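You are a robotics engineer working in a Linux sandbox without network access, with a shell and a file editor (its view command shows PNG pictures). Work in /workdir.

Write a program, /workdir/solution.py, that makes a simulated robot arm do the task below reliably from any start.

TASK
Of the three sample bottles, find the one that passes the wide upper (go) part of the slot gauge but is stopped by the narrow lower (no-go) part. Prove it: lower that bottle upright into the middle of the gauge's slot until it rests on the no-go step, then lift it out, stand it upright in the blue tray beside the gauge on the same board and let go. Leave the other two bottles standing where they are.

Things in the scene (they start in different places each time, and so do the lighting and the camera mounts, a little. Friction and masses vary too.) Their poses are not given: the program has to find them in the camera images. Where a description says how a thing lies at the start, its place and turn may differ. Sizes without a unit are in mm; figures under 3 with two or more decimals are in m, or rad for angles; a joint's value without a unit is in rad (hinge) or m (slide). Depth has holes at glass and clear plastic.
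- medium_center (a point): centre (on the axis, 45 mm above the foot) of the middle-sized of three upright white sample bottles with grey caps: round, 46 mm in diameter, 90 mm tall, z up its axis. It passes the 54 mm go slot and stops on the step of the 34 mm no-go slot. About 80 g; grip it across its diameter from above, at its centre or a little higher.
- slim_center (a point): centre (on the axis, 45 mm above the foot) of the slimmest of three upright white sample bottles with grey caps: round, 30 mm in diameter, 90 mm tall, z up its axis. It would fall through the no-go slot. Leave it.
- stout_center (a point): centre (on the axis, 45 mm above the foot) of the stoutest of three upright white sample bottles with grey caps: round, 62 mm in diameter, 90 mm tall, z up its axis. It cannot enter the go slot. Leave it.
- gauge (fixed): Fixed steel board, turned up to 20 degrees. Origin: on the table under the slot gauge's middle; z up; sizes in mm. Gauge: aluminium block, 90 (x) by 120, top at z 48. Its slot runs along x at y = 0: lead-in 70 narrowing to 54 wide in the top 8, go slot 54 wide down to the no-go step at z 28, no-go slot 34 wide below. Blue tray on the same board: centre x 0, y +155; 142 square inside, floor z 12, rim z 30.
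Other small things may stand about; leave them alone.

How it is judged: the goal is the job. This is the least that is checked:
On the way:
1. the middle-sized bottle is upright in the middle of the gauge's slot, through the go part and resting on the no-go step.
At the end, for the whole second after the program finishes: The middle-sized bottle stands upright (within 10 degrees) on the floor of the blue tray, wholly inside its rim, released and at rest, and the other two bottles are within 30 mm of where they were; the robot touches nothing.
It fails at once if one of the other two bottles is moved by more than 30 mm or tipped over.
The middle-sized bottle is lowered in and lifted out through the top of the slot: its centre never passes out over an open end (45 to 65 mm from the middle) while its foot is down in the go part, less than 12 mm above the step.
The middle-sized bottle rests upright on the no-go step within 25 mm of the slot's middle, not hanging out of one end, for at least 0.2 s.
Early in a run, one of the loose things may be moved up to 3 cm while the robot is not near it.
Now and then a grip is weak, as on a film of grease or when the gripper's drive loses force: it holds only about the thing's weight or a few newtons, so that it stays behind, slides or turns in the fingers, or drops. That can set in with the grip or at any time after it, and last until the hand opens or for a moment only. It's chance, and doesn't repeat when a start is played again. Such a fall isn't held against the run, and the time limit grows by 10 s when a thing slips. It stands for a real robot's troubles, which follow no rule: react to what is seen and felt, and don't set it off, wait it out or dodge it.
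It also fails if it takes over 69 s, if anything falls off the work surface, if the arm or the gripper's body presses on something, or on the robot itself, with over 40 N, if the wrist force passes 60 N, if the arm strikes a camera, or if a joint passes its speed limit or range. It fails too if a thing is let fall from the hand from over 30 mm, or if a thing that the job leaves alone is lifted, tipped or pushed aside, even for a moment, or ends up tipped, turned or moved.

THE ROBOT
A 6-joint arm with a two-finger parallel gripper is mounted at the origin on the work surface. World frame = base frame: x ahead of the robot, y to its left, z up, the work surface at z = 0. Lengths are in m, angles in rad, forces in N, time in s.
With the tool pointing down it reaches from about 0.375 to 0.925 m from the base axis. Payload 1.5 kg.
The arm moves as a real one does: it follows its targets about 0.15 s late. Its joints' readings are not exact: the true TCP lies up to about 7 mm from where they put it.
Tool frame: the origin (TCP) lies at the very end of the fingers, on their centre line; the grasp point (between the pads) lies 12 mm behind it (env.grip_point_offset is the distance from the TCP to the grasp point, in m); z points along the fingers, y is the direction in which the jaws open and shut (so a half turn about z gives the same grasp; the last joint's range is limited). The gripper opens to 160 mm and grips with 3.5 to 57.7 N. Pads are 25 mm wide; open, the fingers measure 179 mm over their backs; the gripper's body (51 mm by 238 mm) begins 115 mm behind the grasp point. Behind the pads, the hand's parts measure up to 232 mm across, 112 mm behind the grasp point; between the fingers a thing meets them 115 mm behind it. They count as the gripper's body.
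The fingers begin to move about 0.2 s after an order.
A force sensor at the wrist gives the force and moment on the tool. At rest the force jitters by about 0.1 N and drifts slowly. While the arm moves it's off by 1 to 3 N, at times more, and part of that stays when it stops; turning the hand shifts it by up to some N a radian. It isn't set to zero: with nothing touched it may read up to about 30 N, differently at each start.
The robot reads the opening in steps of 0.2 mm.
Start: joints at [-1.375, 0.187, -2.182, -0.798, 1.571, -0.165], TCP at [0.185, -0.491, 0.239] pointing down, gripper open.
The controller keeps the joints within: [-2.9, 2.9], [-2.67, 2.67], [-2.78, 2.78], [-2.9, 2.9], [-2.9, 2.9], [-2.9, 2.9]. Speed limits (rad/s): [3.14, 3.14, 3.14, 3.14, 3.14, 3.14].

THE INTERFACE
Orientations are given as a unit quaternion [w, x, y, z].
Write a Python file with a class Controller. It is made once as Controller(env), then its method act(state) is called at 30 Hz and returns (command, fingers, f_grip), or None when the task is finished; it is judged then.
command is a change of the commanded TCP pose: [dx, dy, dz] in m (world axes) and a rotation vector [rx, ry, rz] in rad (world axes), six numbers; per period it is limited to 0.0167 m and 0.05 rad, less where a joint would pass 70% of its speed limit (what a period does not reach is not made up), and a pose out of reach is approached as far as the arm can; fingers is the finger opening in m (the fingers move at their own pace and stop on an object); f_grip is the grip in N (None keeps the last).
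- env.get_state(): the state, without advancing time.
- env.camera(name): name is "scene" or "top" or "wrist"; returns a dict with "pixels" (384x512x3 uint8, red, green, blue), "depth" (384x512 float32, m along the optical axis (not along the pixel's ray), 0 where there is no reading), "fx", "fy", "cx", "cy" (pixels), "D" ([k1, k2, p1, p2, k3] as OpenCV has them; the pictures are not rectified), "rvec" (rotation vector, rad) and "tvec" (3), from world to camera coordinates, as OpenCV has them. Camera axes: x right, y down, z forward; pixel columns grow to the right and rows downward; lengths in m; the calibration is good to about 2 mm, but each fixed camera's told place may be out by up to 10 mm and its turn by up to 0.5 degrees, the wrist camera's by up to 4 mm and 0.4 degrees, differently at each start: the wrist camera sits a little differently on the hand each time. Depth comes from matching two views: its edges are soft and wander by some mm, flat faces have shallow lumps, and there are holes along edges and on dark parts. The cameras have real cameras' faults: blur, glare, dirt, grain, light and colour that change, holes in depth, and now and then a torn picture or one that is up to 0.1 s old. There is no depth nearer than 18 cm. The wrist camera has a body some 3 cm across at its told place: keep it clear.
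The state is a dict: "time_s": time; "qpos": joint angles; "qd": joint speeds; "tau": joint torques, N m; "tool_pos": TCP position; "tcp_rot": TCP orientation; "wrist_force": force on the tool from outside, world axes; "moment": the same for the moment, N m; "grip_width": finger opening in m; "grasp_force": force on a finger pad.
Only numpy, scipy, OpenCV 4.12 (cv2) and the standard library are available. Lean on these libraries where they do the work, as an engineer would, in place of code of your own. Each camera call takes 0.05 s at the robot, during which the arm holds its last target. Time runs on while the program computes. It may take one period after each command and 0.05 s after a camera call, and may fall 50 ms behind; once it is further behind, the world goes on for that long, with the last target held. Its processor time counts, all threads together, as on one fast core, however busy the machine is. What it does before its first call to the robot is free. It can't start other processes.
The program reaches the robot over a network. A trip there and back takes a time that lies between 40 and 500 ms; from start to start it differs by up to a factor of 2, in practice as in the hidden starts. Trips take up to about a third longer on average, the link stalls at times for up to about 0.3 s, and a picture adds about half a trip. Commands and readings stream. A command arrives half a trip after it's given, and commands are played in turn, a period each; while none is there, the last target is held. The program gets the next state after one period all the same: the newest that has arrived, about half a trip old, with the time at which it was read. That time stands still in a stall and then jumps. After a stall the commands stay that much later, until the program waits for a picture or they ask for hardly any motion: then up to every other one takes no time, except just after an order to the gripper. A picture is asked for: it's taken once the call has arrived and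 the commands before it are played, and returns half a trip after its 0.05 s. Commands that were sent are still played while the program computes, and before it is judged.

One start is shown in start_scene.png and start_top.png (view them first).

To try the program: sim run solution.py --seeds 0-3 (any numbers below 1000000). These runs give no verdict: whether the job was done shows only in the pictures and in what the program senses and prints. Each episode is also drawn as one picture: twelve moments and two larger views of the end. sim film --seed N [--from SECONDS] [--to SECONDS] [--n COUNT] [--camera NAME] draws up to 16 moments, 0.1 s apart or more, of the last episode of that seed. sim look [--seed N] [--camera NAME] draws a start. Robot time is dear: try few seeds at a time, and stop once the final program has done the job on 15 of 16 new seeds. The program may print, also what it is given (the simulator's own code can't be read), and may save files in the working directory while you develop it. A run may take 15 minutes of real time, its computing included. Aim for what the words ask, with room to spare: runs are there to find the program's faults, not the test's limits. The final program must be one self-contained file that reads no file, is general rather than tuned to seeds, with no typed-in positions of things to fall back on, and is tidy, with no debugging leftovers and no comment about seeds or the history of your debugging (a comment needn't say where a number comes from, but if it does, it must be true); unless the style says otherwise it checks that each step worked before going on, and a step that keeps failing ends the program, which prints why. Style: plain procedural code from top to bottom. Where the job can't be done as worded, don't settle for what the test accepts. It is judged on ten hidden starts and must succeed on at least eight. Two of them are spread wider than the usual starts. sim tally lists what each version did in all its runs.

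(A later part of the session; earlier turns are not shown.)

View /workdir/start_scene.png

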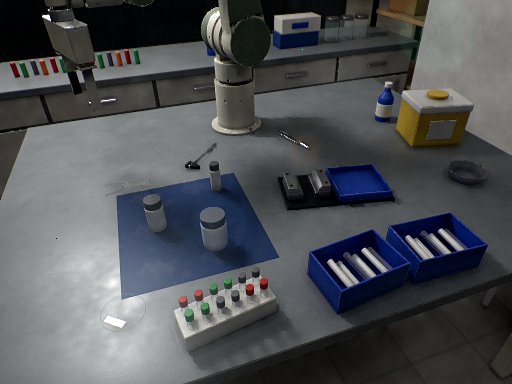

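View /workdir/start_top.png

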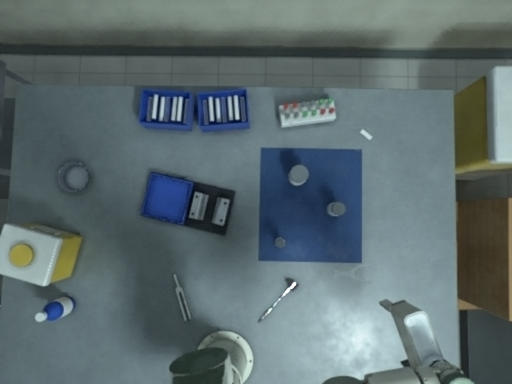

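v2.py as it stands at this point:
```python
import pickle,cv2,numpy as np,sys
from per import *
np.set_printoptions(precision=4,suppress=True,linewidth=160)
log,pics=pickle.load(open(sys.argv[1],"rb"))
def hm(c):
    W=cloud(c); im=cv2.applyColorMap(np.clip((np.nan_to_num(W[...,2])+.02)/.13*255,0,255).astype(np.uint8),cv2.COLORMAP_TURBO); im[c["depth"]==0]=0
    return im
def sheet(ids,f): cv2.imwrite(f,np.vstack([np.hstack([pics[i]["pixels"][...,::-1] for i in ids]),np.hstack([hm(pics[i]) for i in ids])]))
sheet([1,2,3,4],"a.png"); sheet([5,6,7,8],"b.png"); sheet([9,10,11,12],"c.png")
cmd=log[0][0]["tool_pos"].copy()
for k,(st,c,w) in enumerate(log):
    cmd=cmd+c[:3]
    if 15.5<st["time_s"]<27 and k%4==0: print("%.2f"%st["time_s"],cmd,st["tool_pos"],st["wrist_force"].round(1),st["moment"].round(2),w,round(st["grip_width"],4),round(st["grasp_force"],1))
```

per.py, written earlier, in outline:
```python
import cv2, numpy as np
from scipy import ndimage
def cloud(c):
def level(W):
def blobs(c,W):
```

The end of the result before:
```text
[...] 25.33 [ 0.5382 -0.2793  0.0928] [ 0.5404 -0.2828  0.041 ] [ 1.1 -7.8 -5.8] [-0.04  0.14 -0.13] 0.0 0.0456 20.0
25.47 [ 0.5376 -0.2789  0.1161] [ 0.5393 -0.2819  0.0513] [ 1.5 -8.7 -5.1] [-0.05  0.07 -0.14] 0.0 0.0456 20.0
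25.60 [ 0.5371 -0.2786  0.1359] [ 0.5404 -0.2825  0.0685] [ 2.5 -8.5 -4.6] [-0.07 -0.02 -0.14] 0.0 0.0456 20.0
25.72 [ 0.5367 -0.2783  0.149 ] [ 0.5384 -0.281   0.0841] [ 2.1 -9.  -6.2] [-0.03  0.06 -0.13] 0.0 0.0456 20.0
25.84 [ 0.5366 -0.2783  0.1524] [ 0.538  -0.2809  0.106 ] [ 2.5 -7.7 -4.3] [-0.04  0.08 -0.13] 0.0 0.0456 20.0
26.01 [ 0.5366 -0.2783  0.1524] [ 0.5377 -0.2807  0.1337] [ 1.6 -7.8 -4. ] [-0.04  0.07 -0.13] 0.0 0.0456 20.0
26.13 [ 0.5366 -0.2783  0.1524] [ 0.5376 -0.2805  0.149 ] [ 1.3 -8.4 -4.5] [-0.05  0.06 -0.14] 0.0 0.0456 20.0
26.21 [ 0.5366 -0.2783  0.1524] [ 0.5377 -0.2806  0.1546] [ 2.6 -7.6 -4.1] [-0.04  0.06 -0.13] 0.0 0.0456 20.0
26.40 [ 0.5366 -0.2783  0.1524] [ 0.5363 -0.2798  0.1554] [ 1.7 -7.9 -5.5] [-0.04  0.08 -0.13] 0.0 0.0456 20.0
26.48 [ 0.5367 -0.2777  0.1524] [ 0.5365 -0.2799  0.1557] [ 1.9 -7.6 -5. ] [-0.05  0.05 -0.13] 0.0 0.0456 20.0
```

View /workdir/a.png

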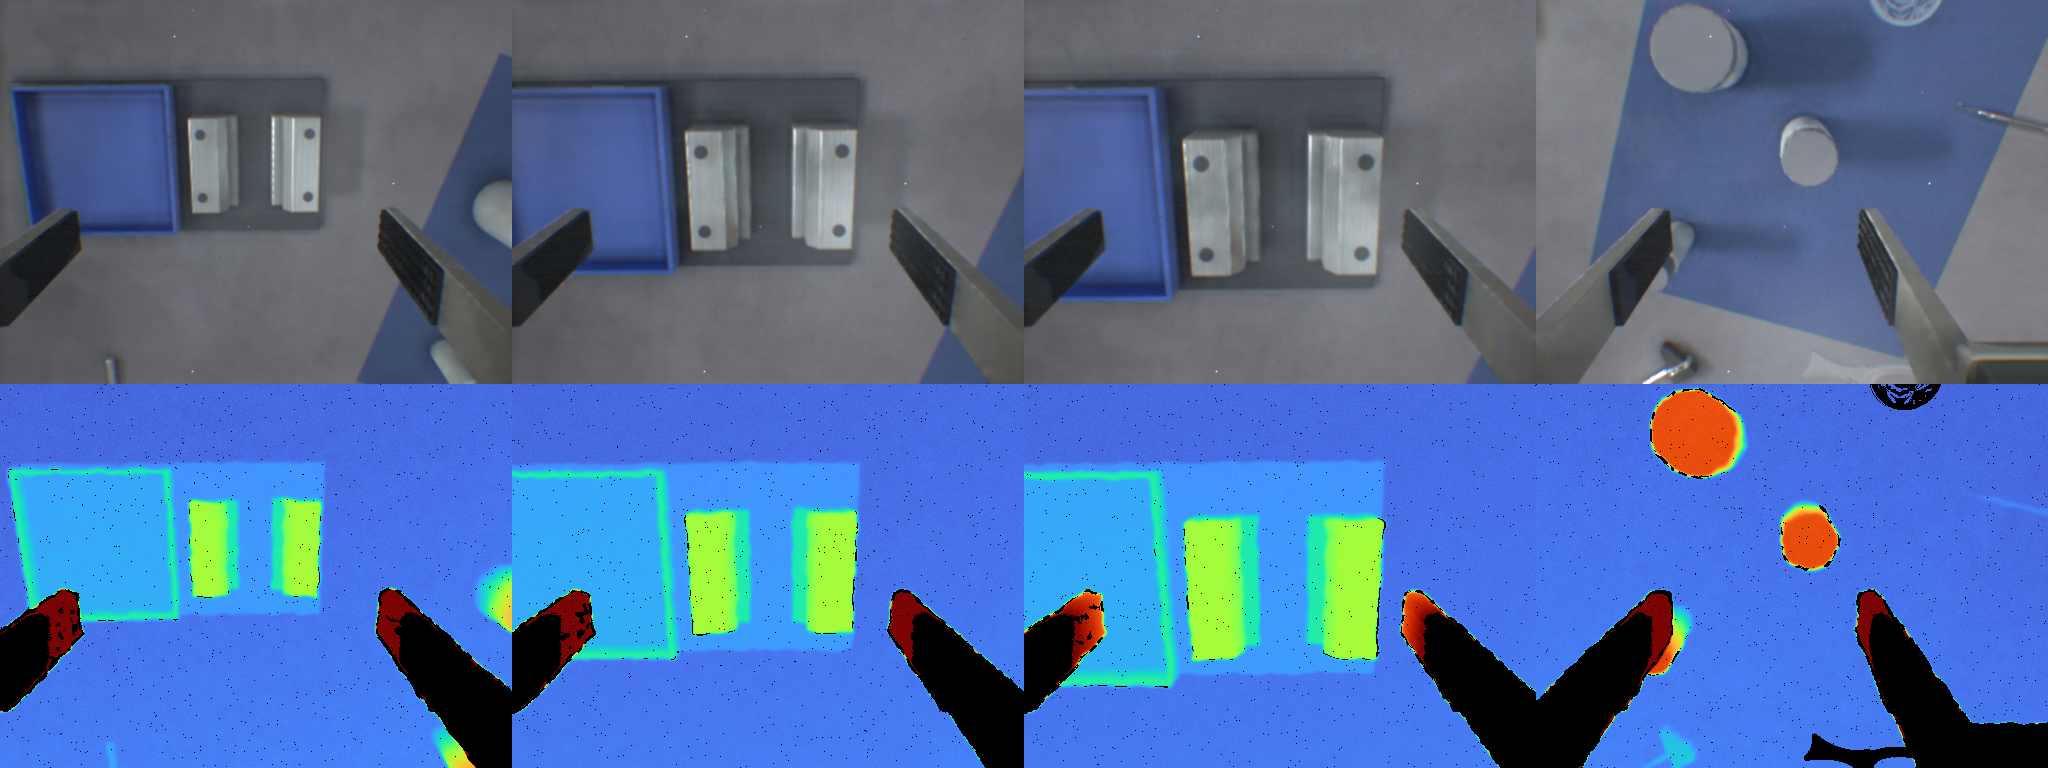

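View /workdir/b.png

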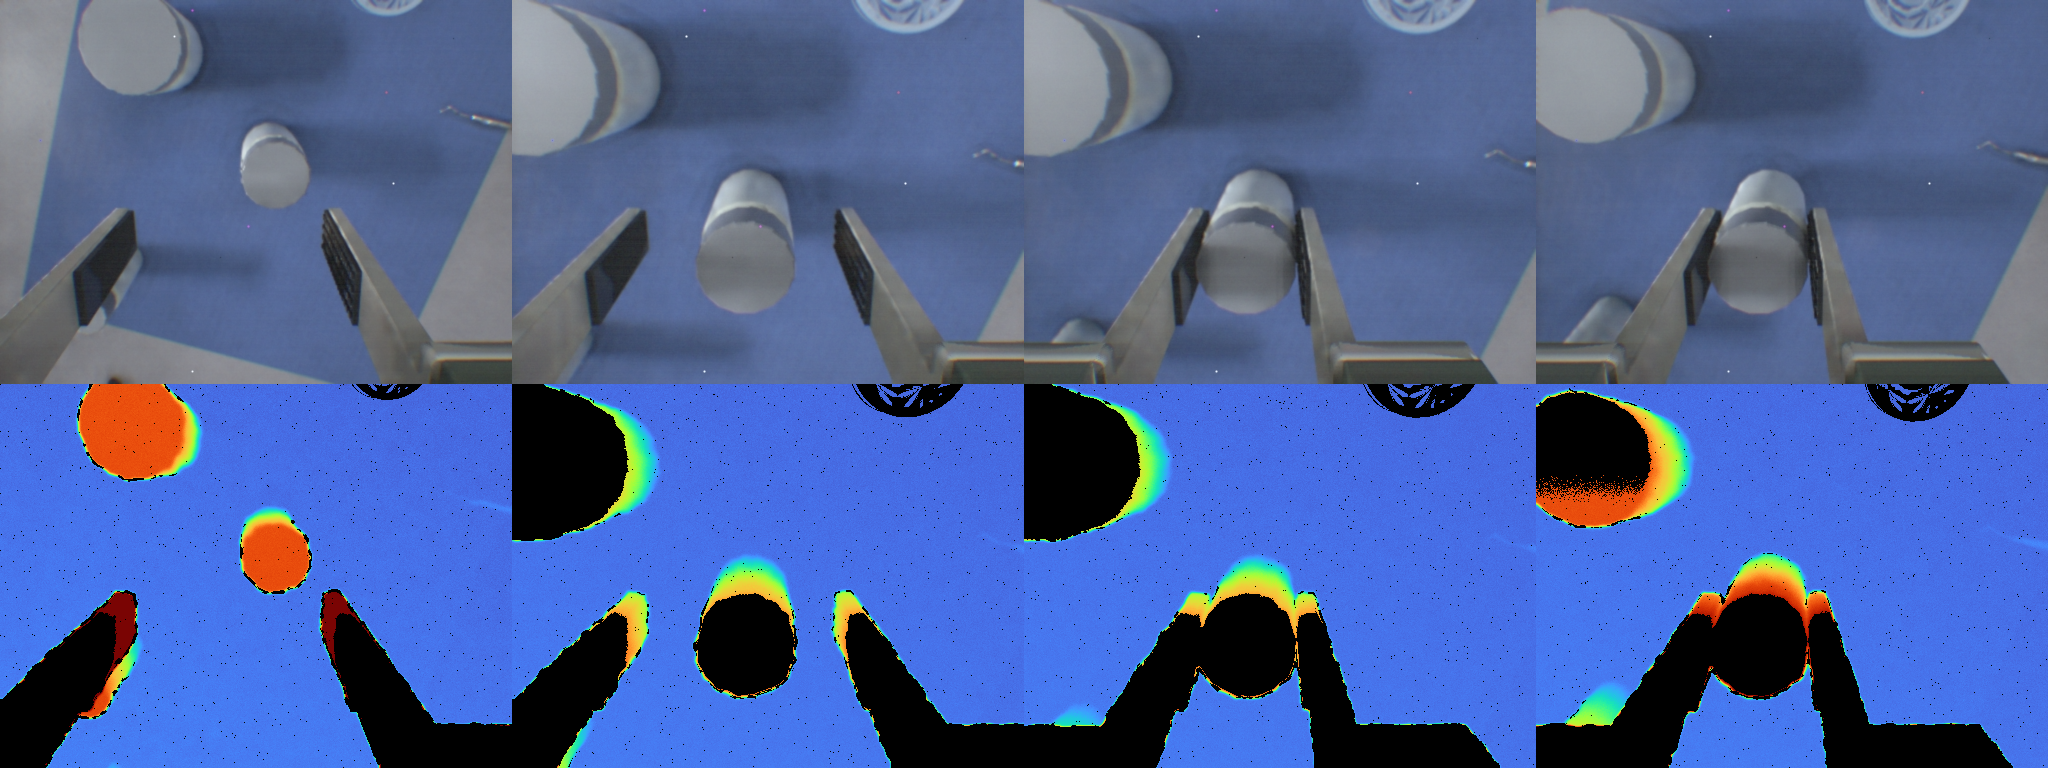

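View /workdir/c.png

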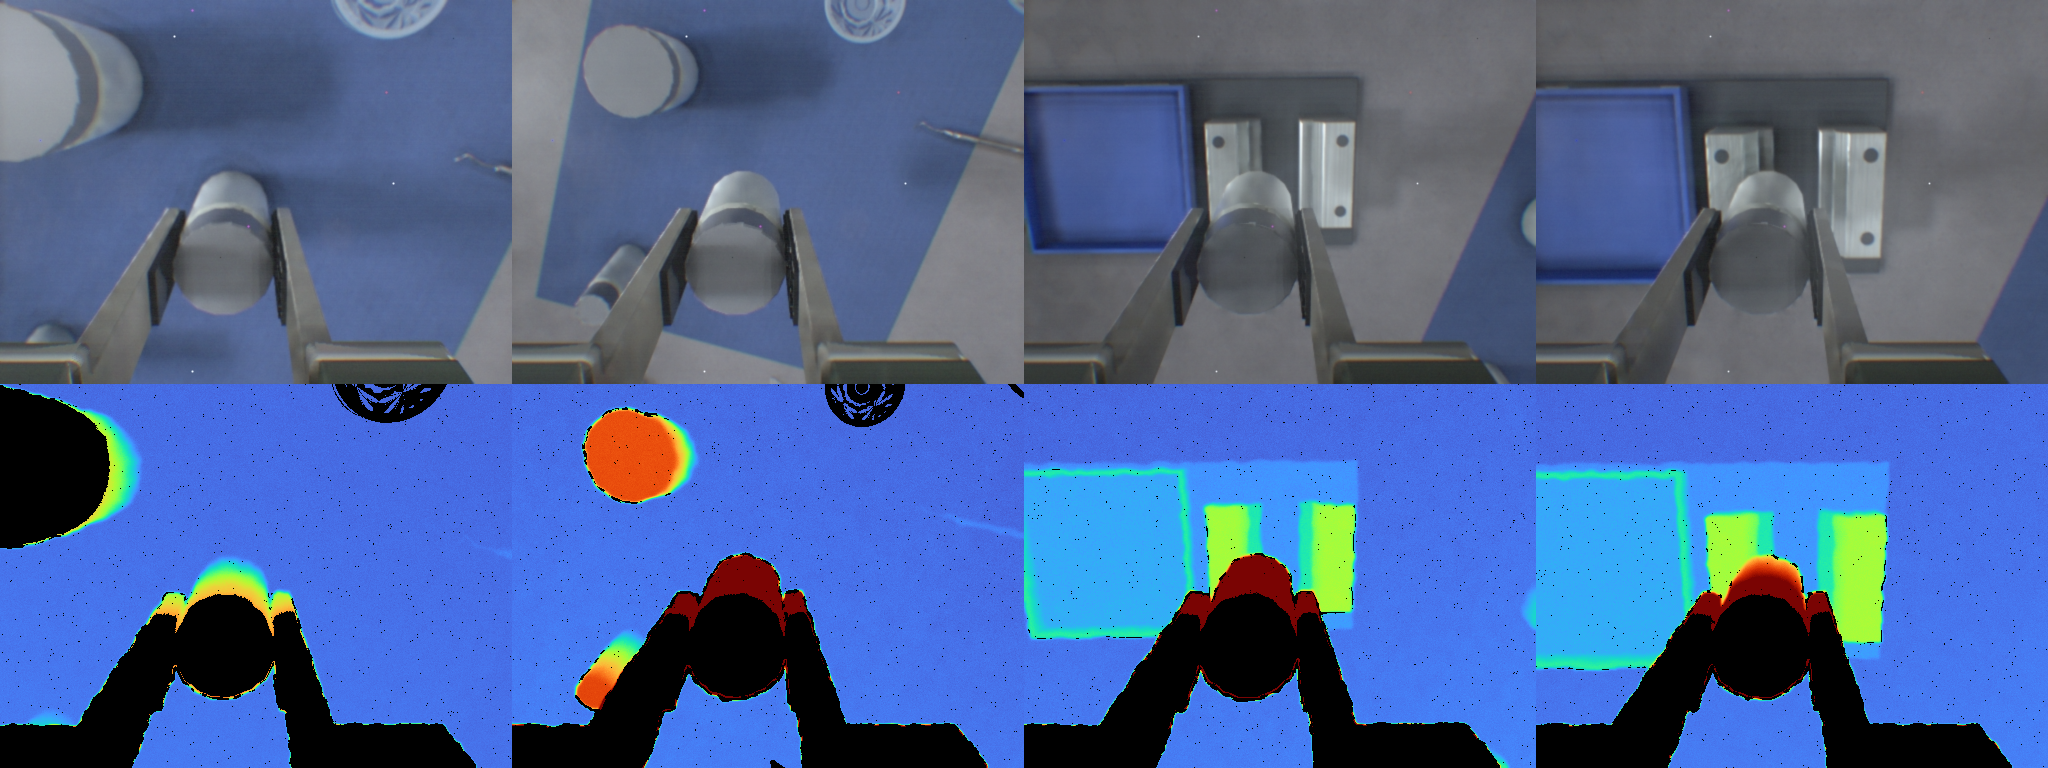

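```bash
cd /workdir; python3 v2.py data/e5028.pkl | cut -c1-130
```

View /workdir/b.png

View /workdir/c.png

```text
15.67 [ 0.4164 -0.1782  0.0375] [ 0.4167 -0.1798  0.043 ] [  4.5   9.5 -16.8] [ 0.2  -0.02  0.03] 0.1 0.1001 0.0
15.81 [ 0.4164 -0.1782  0.0375] [ 0.4167 -0.1802  0.0418] [  4.    9.5 -16.3] [ 0.2  -0.04  0.03] 0.1 0.1001 0.0
15.94 [ 0.4164 -0.1782  0.0375] [ 0.4169 -0.1803  0.0419] [  4.    9.9 -16.3] [ 0.2  -0.04  0.03] 0.1 0.1001 0.0
16.07 [ 0.4164 -0.1782  0.0375] [ 0.4168 -0.1803  0.0418] [  3.9   9.7 -16.1] [ 0.2  -0.02  0.02] 0.0 0.1001 0.0
16.52 [ 0.4164 -0.1782  0.0375] [ 0.4168 -0.1803  0.0415] [  3.8   9.8 -16.1] [ 0.2  -0.02  0.03] 0.0 0.1001 0.0
16.68 [ 0.4164 -0.1782  0.0375] [ 0.4168 -0.1803  0.0415] [  3.8   9.8 -16.4] [ 0.21 -0.03  0.03] 0.0 0.1001 0.0
16.81 [ 0.4164 -0.1782  0.0375] [ 0.4168 -0.1804  0.0415] [  3.7   9.9 -16.3] [ 0.21 -0.03  0.03] 0.0 0.0998 0.0
16.95 [ 0.4164 -0.1782  0.0375] [ 0.4168 -0.1804  0.0415] [  4.    9.7 -16.2] [ 0.22 -0.02  0.04] 0.0 0.078 0.0
17.07 [ 0.4164 -0.1782  0.0375] [ 0.4168 -0.1804  0.0415] [  3.8  10.  -16.4] [ 0.2  -0.03  0.04] 0.0 0.0529 0.0
17.21 [ 0.4164 -0.1782  0.0375] [ 0.4167 -0.1804  0.0415] [  4.    9.5 -16.6] [ 0.14 -0.01  0.02] 0.0 0.0456 20.0
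17.34 [ 0.4164 -0.1782  0.0375] [ 0.4167 -0.1804  0.0415] [  3.9   9.4 -16.5] [ 0.13 -0.01  0.03] 0.0 0.0457 9.2
17.46 [ 0.4164 -0.1782  0.0375] [ 0.4167 -0.1804  0.0415] [  3.8   9.5 -16.5] [ 0.13 -0.    0.03] 0.0 0.0457 7.1
17.60 [ 0.4164 -0.1782  0.0375] [ 0.4167 -0.1804  0.0415] [  3.8   9.2 -16.6] [ 0.13 -0.01  0.02] 0.0 0.0457 7.1
17.73 [ 0.4164 -0.1782  0.0376] [ 0.4167 -0.1804  0.0415] [  3.9   9.5 -16.7] [0.13 0.   0.03] 0.0 0.0457 7.1
18.24 [ 0.4164 -0.1782  0.0415] [ 0.4167 -0.1804  0.0415] [  3.9   9.3 -16.7] [ 0.13 -0.01  0.04] 0.0 0.0457 7.1
18.36 [ 0.4165 -0.1782  0.0487] [ 0.4167 -0.1804  0.0415] [  3.8   9.5 -16.4] [ 0.13 -0.01  0.04] 0.0 0.0457 7.1
18.48 [ 0.4166 -0.1782  0.0567] [ 0.4167 -0.1803  0.0416] [  3.9   9.3 -17.6] [ 0.17 -0.03  0.02] 0.0 0.0457 7.1
18.65 [ 0.4167 -0.1783  0.0632] [ 0.4175 -0.1807  0.0463] [  4.    9.9 -17.4] [ 0.22 -0.06  0.03] 0.0 0.0457 7.1
18.78 [ 0.4167 -0.1783  0.066 ] [ 0.417  -0.1804  0.0516] [  3.9   9.8 -16.8] [ 0.2  -0.02  0.03] 0.0 0.0457 7.1
18.91 [ 0.4167 -0.1783  0.066 ] [ 0.4172 -0.1805  0.0592] [  4.4   9.5 -17.2] [ 0.2  -0.03  0.03] 0.0 0.0456 20.0
19.05 [ 0.4167 -0.1783  0.066 ] [ 0.4175 -0.1807  0.0667] [  4.    9.2 -16.9] [ 0.2  -0.03  0.03] 0.0 0.0456 20.0
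19.18 [ 0.4167 -0.1783  0.066 ] [ 0.4174 -0.1806  0.0699] [  3.6   9.5 -16.6] [ 0.2  -0.02  0.02] 0.0 0.0456 20.0
19.32 [ 0.4167 -0.1783  0.066 ] [ 0.4168 -0.1802  0.0696] [  3.9   9.7 -17.6] [ 0.2  -0.02  0.04] 0.0 0.0456 20.0
19.46 [ 0.4167 -0.1783  0.066 ] [ 0.4167 -0.1801  0.0696] [  3.7   9.6 -17.2] [ 0.2  -0.02  0.03] 0.0 0.0456 20.0
19.94 [ 0.4167 -0.1783  0.0638] [ 0.4169 -0.1802  0.0699] [  3.9   9.7 -17.3] [ 0.19 -0.03  0.03] 0.0 0.0456 20.0
20.05 [ 0.4168 -0.1784  0.0586] [ 0.417  -0.1803  0.0699] [  3.7   9.6 -17.4] [ 0.2  -0.03  0.03] 0.0 0.0456 20.0
20.19 [ 0.4169 -0.1785  0.0523] [ 0.4172 -0.1804  0.0698] [  3.9   9.7 -16.6] [ 0.21 -0.01  0.03] 0.0 0.0456 20.0
20.32 [ 0.417  -0.1786  0.0466] [ 0.4176 -0.1807  0.0675] [  4.3   9.6 -16.7] [ 0.2  -0.03  0.03] 0.0 0.0456 20.0
20.46 [ 0.4171 -0.1787  0.0436] [ 0.4174 -0.1806  0.0613] [  3.7   9.7 -17.2] [ 0.2  -0.03  0.02] 0.0 0.0456 20.0
20.61 [ 0.4171 -0.1787  0.0434] [ 0.4199 -0.1817  0.0568] [-1.8 14.7  9.9] [1.46 1.45 0.03] 0.0 0.0456 20.0
20.73 [ 0.4171 -0.1787  0.0434] [ 0.4221 -0.1827  0.0544] [-0.6 14.4 10.4] [1.39 0.91 0.05] 0.0 0.0456 20.0
20.83 [ 0.4171 -0.1787  0.0434] [ 0.4225 -0.1826  0.0522] [-0.9 14.6 14.2] [1.64 0.99 0.04] 0.0 0.0456 20.0
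21.01 [ 0.4171 -0.1787  0.0434] [ 0.4228 -0.1827  0.0519] [-1.2 15.8 14.7] [1.79 1.12 0.04] 0.0 0.0456 20.0
21.13 [ 0.4171 -0.1787  0.0434] [ 0.4229 -0.1827  0.0519] [-1.1 15.8 14.4] [1.78 1.12 0.04] 0.0 0.0456 20.0
21.25 [ 0.4171 -0.1787  0.0429] [ 0.4229 -0.1827  0.0519] [-1.1 15.8 14.3] [1.78 1.13 0.04] 0.0 0.0456 20.0
21.38 [ 0.4171 -0.1787  0.0422] [ 0.4229 -0.1827  0.0519] [-1.2 15.7 14.7] [1.78 1.12 0.05] 0.0 0.0456 20.0
21.53 [ 0.4171 -0.1787  0.0415] [ 0.4229 -0.1827  0.0519] [-1.5 15.6 14. ] [1.74 1.06 0.04] 0.0 0.0456 20.0
21.67 [ 0.4171 -0.1787  0.0409] [ 0.4231 -0.1827  0.0515] [-0.1 15.3 13.2] [1.64 0.83 0.05] 0.0 0.0456 20.0
21.81 [ 0.4171 -0.1787  0.0402] [ 0.4235 -0.1829  0.051 ] [ 0.9 15.8 13.6] [1.64 0.7  0.07] 0.0 0.0456 20.0
21.88 [ 0.4171 -0.1787  0.0395] [ 0.4237 -0.1829  0.0507] [ 1.  15.4 14.7] [1.61 0.65 0.03] 0.0 0.0456 20.0
22.07 [ 0.4171 -0.1787  0.0388] [ 0.4241 -0.1831  0.05  ] [ 1.8 14.5 14.5] [1.58 0.49 0.02] 0.0 0.0456 20.0
22.15 [ 0.4171 -0.1787  0.0381] [ 0.4243 -0.1831  0.0497] [ 1.8 14.6 13.7] [1.54 0.39 0.03] 0.0 0.0456 20.0
22.15 [ 0.4171 -0.1787  0.0375] [ 0.4243 -0.1831  0.0497] [ 1.8 14.6 13.7] [1.54 0.39 0.03] 0.0 0.0456 20.0
22.46 [ 0.4171 -0.1787  0.0368] [ 0.4249 -0.1833  0.0487] [ 2.9 15.1 14.4] [1.51 0.2  0.04] 0.0 0.0456 20.0
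22.61 [ 0.4171 -0.1787  0.0361] [ 0.425  -0.1834  0.0485] [ 3.  14.3 14. ] [1.42 0.02 0.02] 0.0 0.0456 20.0
22.74 [ 0.4171 -0.1787  0.0354] [ 0.4253 -0.1835  0.048 ] [ 3.3 14.5 15.4] [1.55 0.16 0.04] 0.0 0.0456 20.0
22.87 [ 0.4171 -0.1787  0.0347] [ 0.4255 -0.1836  0.0474] [ 4.6 15.  14.8] [ 1.45 -0.04  0.03] 0.0 0.0456 20.0
22.98 [ 0.4171 -0.1787  0.0341] [ 0.4257 -0.1836  0.047 ] [ 4.7 14.3 14.1] [ 1.32 -0.27  0.04] 0.0 0.0456 20.0
23.11 [ 0.4171 -0.1787  0.0334] [ 0.4259 -0.1837  0.0464] [ 4.4 14.6 15.7] [ 1.47 -0.08  0.03] 0.0 0.0456 20.0
23.27 [ 0.4171 -0.1787  0.0332] [ 0.4261 -0.1838  0.0457] [ 4.6 14.4 15.6] [ 1.46 -0.12  0.03] 0.0 0.0456 20.0
23.38 [ 0.4171 -0.1787  0.0332] [ 0.4263 -0.1838  0.0452] [ 6.1 13.8 13.7] [ 1.23 -0.53  0.02] 0.0 0.0456 20.0
23.53 [ 0.4171 -0.1787  0.0332] [ 0.4265 -0.1839  0.0445] [ 5.9 14.2 14.6] [ 1.26 -0.5   0.02] 0.0 0.0456 20.0
23.66 [ 0.4171 -0.1787  0.0332] [ 0.4266 -0.184   0.044 ] [ 5.3 14.  16. ] [ 1.4  -0.35  0.03] 0.0 0.0456 20.0
23.77 [ 0.4171 -0.1787  0.0332] [ 0.4267 -0.184   0.0438] [ 6.  13.7 15.3] [ 1.28 -0.53  0.02] 0.0 0.0456 20.0
24.44 [ 0.4168 -0.1786  0.0365] [ 0.4267 -0.184   0.0438] [ 5.7 13.8 15.5] [ 1.32 -0.44  0.02] 0.0 0.0456 20.0
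24.55 [ 0.4158 -0.1782  0.0492] [ 0.4267 -0.184   0.0438] [ 5.9 13.7 15.3] [ 1.32 -0.44  0.01] 0.0 0.0456 20.0
24.72 [ 0.4142 -0.1776  0.0686] [ 0.4266 -0.184   0.0438] [ 8.6 11.7  8. ] [ 0.83 -1.2   0.03] 0.0 0.0456 20.0
24.85 [ 0.4123 -0.1769  0.0913] [ 0.4215 -0.1828  0.044 ] [  7.1   9.2 -15. ] [ 0.17 -0.34  0.05] 0.0 0.0456 20.0
24.98 [ 0.4104 -0.1763  0.114 ] [ 0.4156 -0.1799  0.0533] [  3.7   9.1 -17.5] [ 0.21 -0.07  0.03] 0.0 0.0456 20.0
25.08 [ 0.4088 -0.1757  0.1334] [ 0.4149 -0.1798  0.0677] [  4.4   9.8 -18.6] [ 0.19 -0.07  0.02] 0.0 0.0456 20.0
25.21 [ 0.4078 -0.1753  0.1462] [ 0.4125 -0.1786  0.0882] [  4.7   8.8 -16.6] [ 0.21 -0.05  0.02] 0.0 0.0456 20.0
25.38 [ 0.4075 -0.1752  0.1494] [ 0.4106 -0.178   0.1169] [  3.3   9.5 -16.5] [ 0.19 -0.07  0.02] 0.0 0.0456 20.0
25.49 [ 0.4075 -0.1752  0.1494] [ 0.4094 -0.1775  0.1342] [  4.9  10.2 -16.6] [ 0.2  -0.07  0.02] 0.0 0.0456 20.0
25.63 [ 0.4075 -0.1752  0.1494] [ 0.4085 -0.1772  0.1486] [  3.7   9.2 -16.4] [ 0.18 -0.07  0.02] 0.0 0.0456 20.0
25.73 [ 0.4075 -0.1752  0.1494] [ 0.4081 -0.1771  0.1523] [  3.4   9.6 -16. ] [ 0.19 -0.09  0.01] 0.0 0.0456 20.0
25.78 [ 0.4075 -0.1752  0.1494] [ 0.4075 -0.1769  0.1525] [  3.9  10.  -16.8] [ 0.2  -0.08  0.02] 0.0 0.0456 20.0
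26.02 [ 0.4078 -0.1749  0.1494] [ 0.4073 -0.177   0.1524] [  3.6   9.6 -17. ] [ 0.18 -0.1   0.02] 0.0 0.0456 20.0
26.51 [ 0.4132 -0.1689  0.1497] [ 0.4079 -0.1774  0.1534] [  3.8   9.5 -17.2] [ 0.19 -0.08  0.02] 0.0 0.0456 20.0
26.65 [ 0.4248 -0.156   0.1502] [ 0.4079 -0.1774  0.1535] [  3.9   9.4 -17.2] [ 0.18 -0.07  0.02] 0.0 0.0456 20.0
26.78 [ 0.4412 -0.1378  0.151 ] [ 0.4096 -0.1759  0.1539] [  3.3   8.8 -17.2] [ 0.17 -0.06  0.02] 0.0 0.0456 20.0
26.91 [ 0.4609 -0.116   0.1519] [ 0.4158 -0.1693  0.1543] [  3.    9.8 -17.7] [ 0.14 -0.03  0.02] 0.0 0.0456 20.0
26.92 [ 0.4825 -0.092   0.1529] [ 0.4164 -0.1686  0.1543] [  3.3   9.6 -17.5] [ 0.14 -0.02  0.02] 0.0 0.0456 20.0
```

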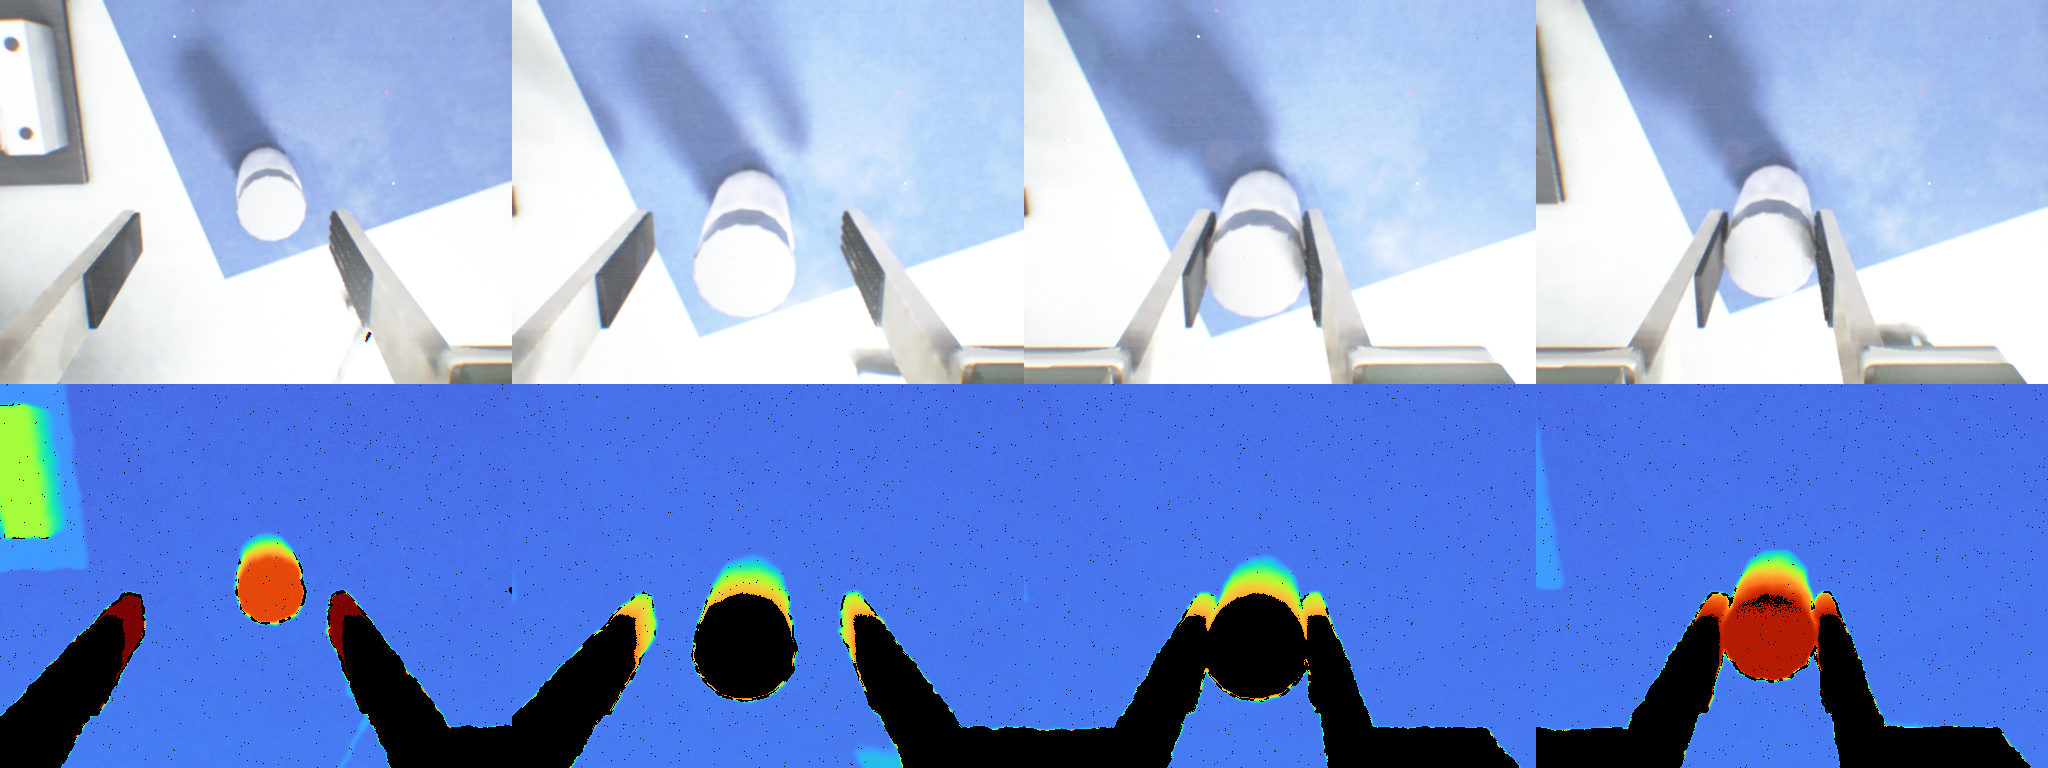

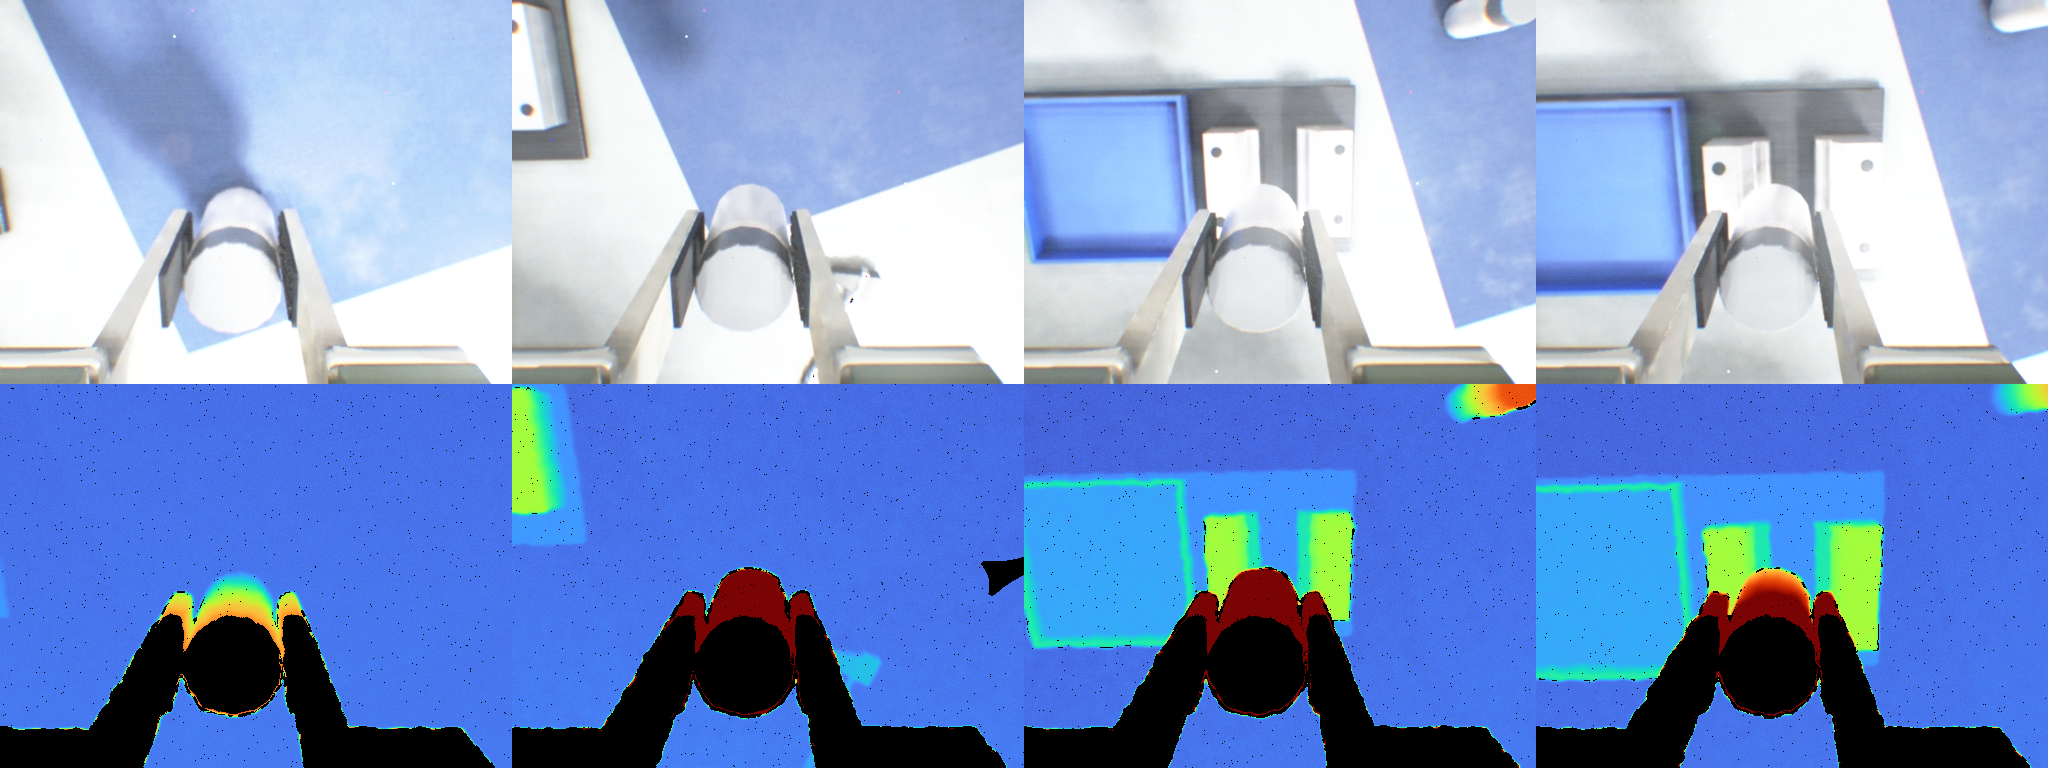

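```bash
cd /workdir; cat > an.py <<'E'
import pickle,cv2,numpy as np,time
from per import *
from scipy.optimize import least_squares
from scipy.spatial.transform import Rotation as Rot
np.set_printoptions(precision=4,suppress=True,linewidth=170)
def bh(x,y):
    T=np.zeros_like(x); ty=y-.155
    T[(abs(x)<.08)&(y>-.07)&(y<.235)]=.006
    T[(abs(x)<.075)&(abs(ty)<.075)]=.030; T[(abs(x)<.071)&(abs(ty)<.071)]=.012
    b=(abs(x)<.045)&(abs(y)<.06)&(abs(y)>.017); T[b]=np.interp(abs(y[b]),[.0269,.027,.035],[.028,.04,.048]); return T
gx,gy=np.meshgrid(np.arange(-120,120)*.001+.0005,np.arange(-110,270)*.001+.0005,indexing="ij")
F=ndimage.gaussian_filter(bh(gx,gy),1.5)
def loc(p,g):
    c,s=np.cos(g[2]),np.sin(g[2]); d=p[:,:2]-g[:2]; return d[:,0]*c+d[:,1]*s,-d[:,0]*s+d[:,1]*c
def fit(W,g):
    p=W[::3,::3].reshape(-1,3); p=p[p[:,2]<.062]; x,y=loc(p,g); p=p[(abs(x)<.11)&(y>-.1)&(y<.15)]
    def r(v):
        x,y=loc(p,v); return p[:,2]-v[3]-v[4]*x-v[5]*y-ndimage.map_coordinates(F,[(x+.1195)*1000,(y+.1095)*1000],order=1,mode="nearest")
    v=np.r_[g,0,0,0]
    for f in (.01,.002): v=least_squares(r,v,loss="soft_l1",f_scale=f,x_scale=[1,1,10,1,10,10],max_nfev=20).x
    return v,np.median(abs(r(v))),np.mean(abs(r(v))>.005),p
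ims=[]
for f in("e5028","e1466"):
    log,pics=pickle.load(open(f"data/{f}.pkl","rb"))
    g=np.array(gauge(pics[0],level(cloud(pics[0]))[0])[1:]); print(g)
    for i in (1,2,3,11,12):
        t=time.time(); v,a,b,p=fit(cloud(pics[i]),g); print(i,v,a,b,time.time()-t)
        if i==1:
            p=cloud(pics[i]).reshape(-1,3); p=p[p[:,2]<.06]; x,y=loc(p,v); z=p[:,2]-v[3]-v[4]*x-v[5]*y
            im=np.zeros((400,1400,3),np.uint8)
            for a,m,row in((y,abs(x)<.03,180),(x,abs(y-.045)<.008,380),(x,abs(y-.155)<.03,380)):
                for aa,zz in zip(a[m],z[m]): cv2.circle(im,(int(400+aa*3000),int(row-zz*3000)),0,(255,255,255))
            for k in range(-13,33): cv2.line(im,(400+k*30,0),(400+k*30,400),(0,60,0) if k%5 else (0,0,120))
            for k in range(6): cv2.line(im,(0,180-k*30),(1400,180-k*30),(0,60,0))
            ims.append(im)
    for i in (5,6,7,8,9,10,11,12):
        c=pics[i]; st=c["st"]; R=Rot.from_quat(st["tcp_rot"],scalar_first=True); Rc=cv2.Rodrigues(c["rvec"])[0]
        P=R.inv().apply(cloud(c).reshape(-1,3)-st["tool_pos"]); 
        print(i,"cam",R.inv().apply(-Rc.T@c["tvec"]-st["tool_pos"]),(R.inv()*Rot.from_matrix(Rc.T)).as_rotvec(),end=" ")
        if i==5:
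            q=P[P[:,2]<.008]
            for s in(1,-1):
                k=q[q[:,1]*s>0]; print(np.percentile(k,[3,50,97],axis=0).T,end="")
            print(); continue
        q=P[(abs(P[:,1])<.018)&(abs(P[:,0])<.04)&(P[:,2]<.066)&(P[:,0]>-0.01)]
        def res(v):
            d=q-[v[0],v[1],0]; a=np.array([np.sin(v[2]),0,np.cos(v[2])]); return np.linalg.norm(np.cross(d,a),axis=1)-.023
        v=least_squares(res,[0,0,0],loss="cauchy",f_scale=.001).x; inl=abs(res(v))<.002
        s=(q[inl]-[v[0],v[1],0])@[np.sin(v[2]),0,np.cos(v[2])]
        print(v,len(q),inl.mean().round(2),np.percentile(s,[1,95,99,99.8]))
cv2.imwrite("a.png",np.vstack(ims))
# arm
Q=[];X=[];RR=[]
for f in("e5028","e1466"):
    for st,_,_ in pickle.load(open(f"data/{f}.pkl","rb"))[0][::5]: Q.append(st["qpos"]);X.append(st["tool_pos"]);RR.append(st["tcp_rot"])
Q=np.array(Q);X=np.array(X)
def fk(q,k):
    h,a2,a3,d4,d5,L=k
    e=np.c_[np.cos(q[:,0]),np.sin(q[:,0]),0*q[:,0]]; n=np.c_[-e[:,1],e[:,0],0*q[:,0]]; z=np.array([0,0,1.])
    d=lambda a: e*np.sin(a)[:,None]+z*np.cos(a)[:,None]
    s=q[:,1]-q[:,2]+q[:,3]
    t=d(s+np.pi/2)*np.sin(q[:,4])[:,None]+n*np.cos(q[:,4])[:,None]
    return h*z+a2*d(q[:,1])+a3*d(q[:,1]-q[:,2])+d4*n+d5*d(s)+L*t,t
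r=least_squares(lambda k:(fk(Q,k)[0]-X).ravel(),[.15,.4,.4,.09,.1,.3]); print(r.x,abs(r.fun).max(), abs(fk(Q,r.x)[1]-Rot.from_quat(RR,scalar_first=True).apply([0,0,1])).max())
E
python3 an.py
```

View /workdir/a.png

```text
[ 0.574   0.008  -0.3491]
1 [ 0.5596  0.0012 -0.3265 -0.0025 -0.0112 -0.0049] 0.0009535088312075939 0.057539682539682536 0.07371044158935547
2 [ 0.5597  0.0012 -0.3278 -0.0021 -0.012  -0.0041] 0.0009754140330903815 0.06857884796978281 0.0917661190032959
3 [ 0.5596  0.0014 -0.3317 -0.0019 -0.0123 -0.004 ] 0.000967424624763521 0.07630111524163569 0.1880643367767334
11 [ 0.5598  0.0008 -0.326  -0.0024 -0.0114 -0.0045] 0.0009241507748656242 0.06297976273551989 0.066070556640625
12 [ 0.5598  0.0012 -0.3284 -0.0022 -0.0103 -0.005 ] 0.0008915624923188708 0.06840305182846619 0.08267617225646973
5 cam [ 0.0817  0.0093 -0.1994] [-0.2027 -0.2008  1.5622] [[-0.0282  0.0058  0.0111]
 [ 0.0497  0.0513  0.0679]
 [-0.0351 -0.0205  0.0035]][[-0.028   0.0028  0.0109]
 [-0.0707 -0.0502 -0.0492]
 [-0.0353 -0.021   0.0006]]
6 cam [ 0.0816  0.0093 -0.1993] [-0.2028 -0.201   1.5621] [-0.002  -0.0002  0.0245] 4516 0.63 [-0.0289  0.0434  0.0443  0.0446]
7 cam [ 0.0817  0.0093 -0.1993] [-0.2028 -0.201   1.5621] [-0.0021 -0.0005  0.0249] 4569 0.64 [-0.0289  0.0436  0.0444  0.0449]
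8 cam [ 0.0817  0.0093 -0.1992] [-0.2029 -0.2012  1.5621] [-0.0035 -0.0003  0.0066] 6621 0.46 [-0.0305  0.0529  0.0635  0.0651]
9 cam [ 0.0817  0.0093 -0.1993] [-0.2028 -0.201   1.5621] [-0.0128  0.0001  0.0068] 5835 0.55 [-0.032   0.0456  0.0465  0.047 ]
10 cam [ 0.0816  0.0093 -0.199 ] [-0.2031 -0.2015  1.5621] [-0.0121  0.0001  0.0097] 3066 0.99 [-0.0318  0.0337  0.0417  0.0472]
11 cam [ 0.0817  0.0095 -0.1993] [-0.2028 -0.2011  1.5624] [-0.0118  0.0001  0.0163] 3108 0.98 [-0.0321  0.0333  0.0409  0.0461]
12 cam [ 0.0817  0.0093 -0.1994] [-0.2028 -0.201   1.5621] [-0.0119 -0.0003  0.0122] 3154 0.98 [-0.032   0.0356  0.0452  0.0641]
[0.562  0.104  0.3142]
1 [ 0.5619  0.0893  0.3223 -0.0017 -0.0126 -0.0049] 0.0009881530333634998 0.05462334880399857 0.0481410026550293
2 [ 0.5626  0.0897  0.3235 -0.0016 -0.0132 -0.0045] 0.0010048407796649853 0.06554895796949586 0.07995748519897461
3 [ 0.5628  0.0901  0.3236 -0.0015 -0.0138 -0.0038] 0.0009941890724414057 0.07504168982768204 0.15552878379821777
11 [ 0.5627  0.0898  0.3258 -0.0016 -0.0129 -0.0045] 0.0009627673880338494 0.06160968660968661 0.0603480339050293
12 [ 0.5628  0.09    0.3236 -0.0016 -0.0126 -0.005 ] 0.0009376396117507044 0.06764314247669774 0.09169983863830566
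5 cam [ 0.0817  0.0093 -0.1994] [-0.2029 -0.2008  1.5622] [[-0.0318  0.0057  0.0119]
 [ 0.0462  0.0477  0.0685]
 [-0.0342 -0.0203  0.0033]][[-0.0355  0.0021  0.0116]
 [-0.0788 -0.0539 -0.053 ]
 [-0.0345 -0.0209  0.0006]]
6 cam [ 0.0817  0.0093 -0.1994] [-0.2028 -0.2009  1.5622] [-0.0018  0.0005  0.0302] 4514 0.64 [-0.0288  0.0445  0.0453  0.0457]
7 cam [ 0.0817  0.0093 -0.1993] [-0.2028 -0.201   1.5621] [-0.0018 -0.0038  0.0378] 4739 0.64 [-0.0301  0.0449  0.0457  0.0461]
8 cam [ 0.0817  0.0093 -0.1991] [-0.2028 -0.2013  1.5621] [-0.0022 -0.0041 -0.0025] 2796 0.97 [-0.0309  0.0378  0.0496  0.0607]
9 cam [ 0.0817  0.0093 -0.1993] [-0.2028 -0.201   1.5622] [-0.0022 -0.0041  0.0221] 4748 0.62 [-0.0295  0.0439  0.0448  0.0452]
10 cam [ 0.0816  0.0093 -0.1992] [-0.2028 -0.2012  1.5621] [-0.0023 -0.0043 -0.0053] 2541 0.99 [-0.0304  0.0328  0.0426  0.05  ]
11 cam [ 0.0816  0.0097 -0.1993] [-0.2028 -0.2011  1.5627] [-0.0025 -0.0037 -0.0065] 2576 0.98 [-0.03    0.0337  0.0441  0.0521]
12 cam [ 0.0817  0.0093 -0.1994] [-0.2027 -0.2009  1.5622] [-0.0027 -0.0042 -0.009 ] 2781 0.92 [-0.0302  0.0387  0.063   0.0653]
[0.2978 0.4206 0.3336 0.0864 0.2066 0.2338] 0.0035137827753505824 0.015048151397528166
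```

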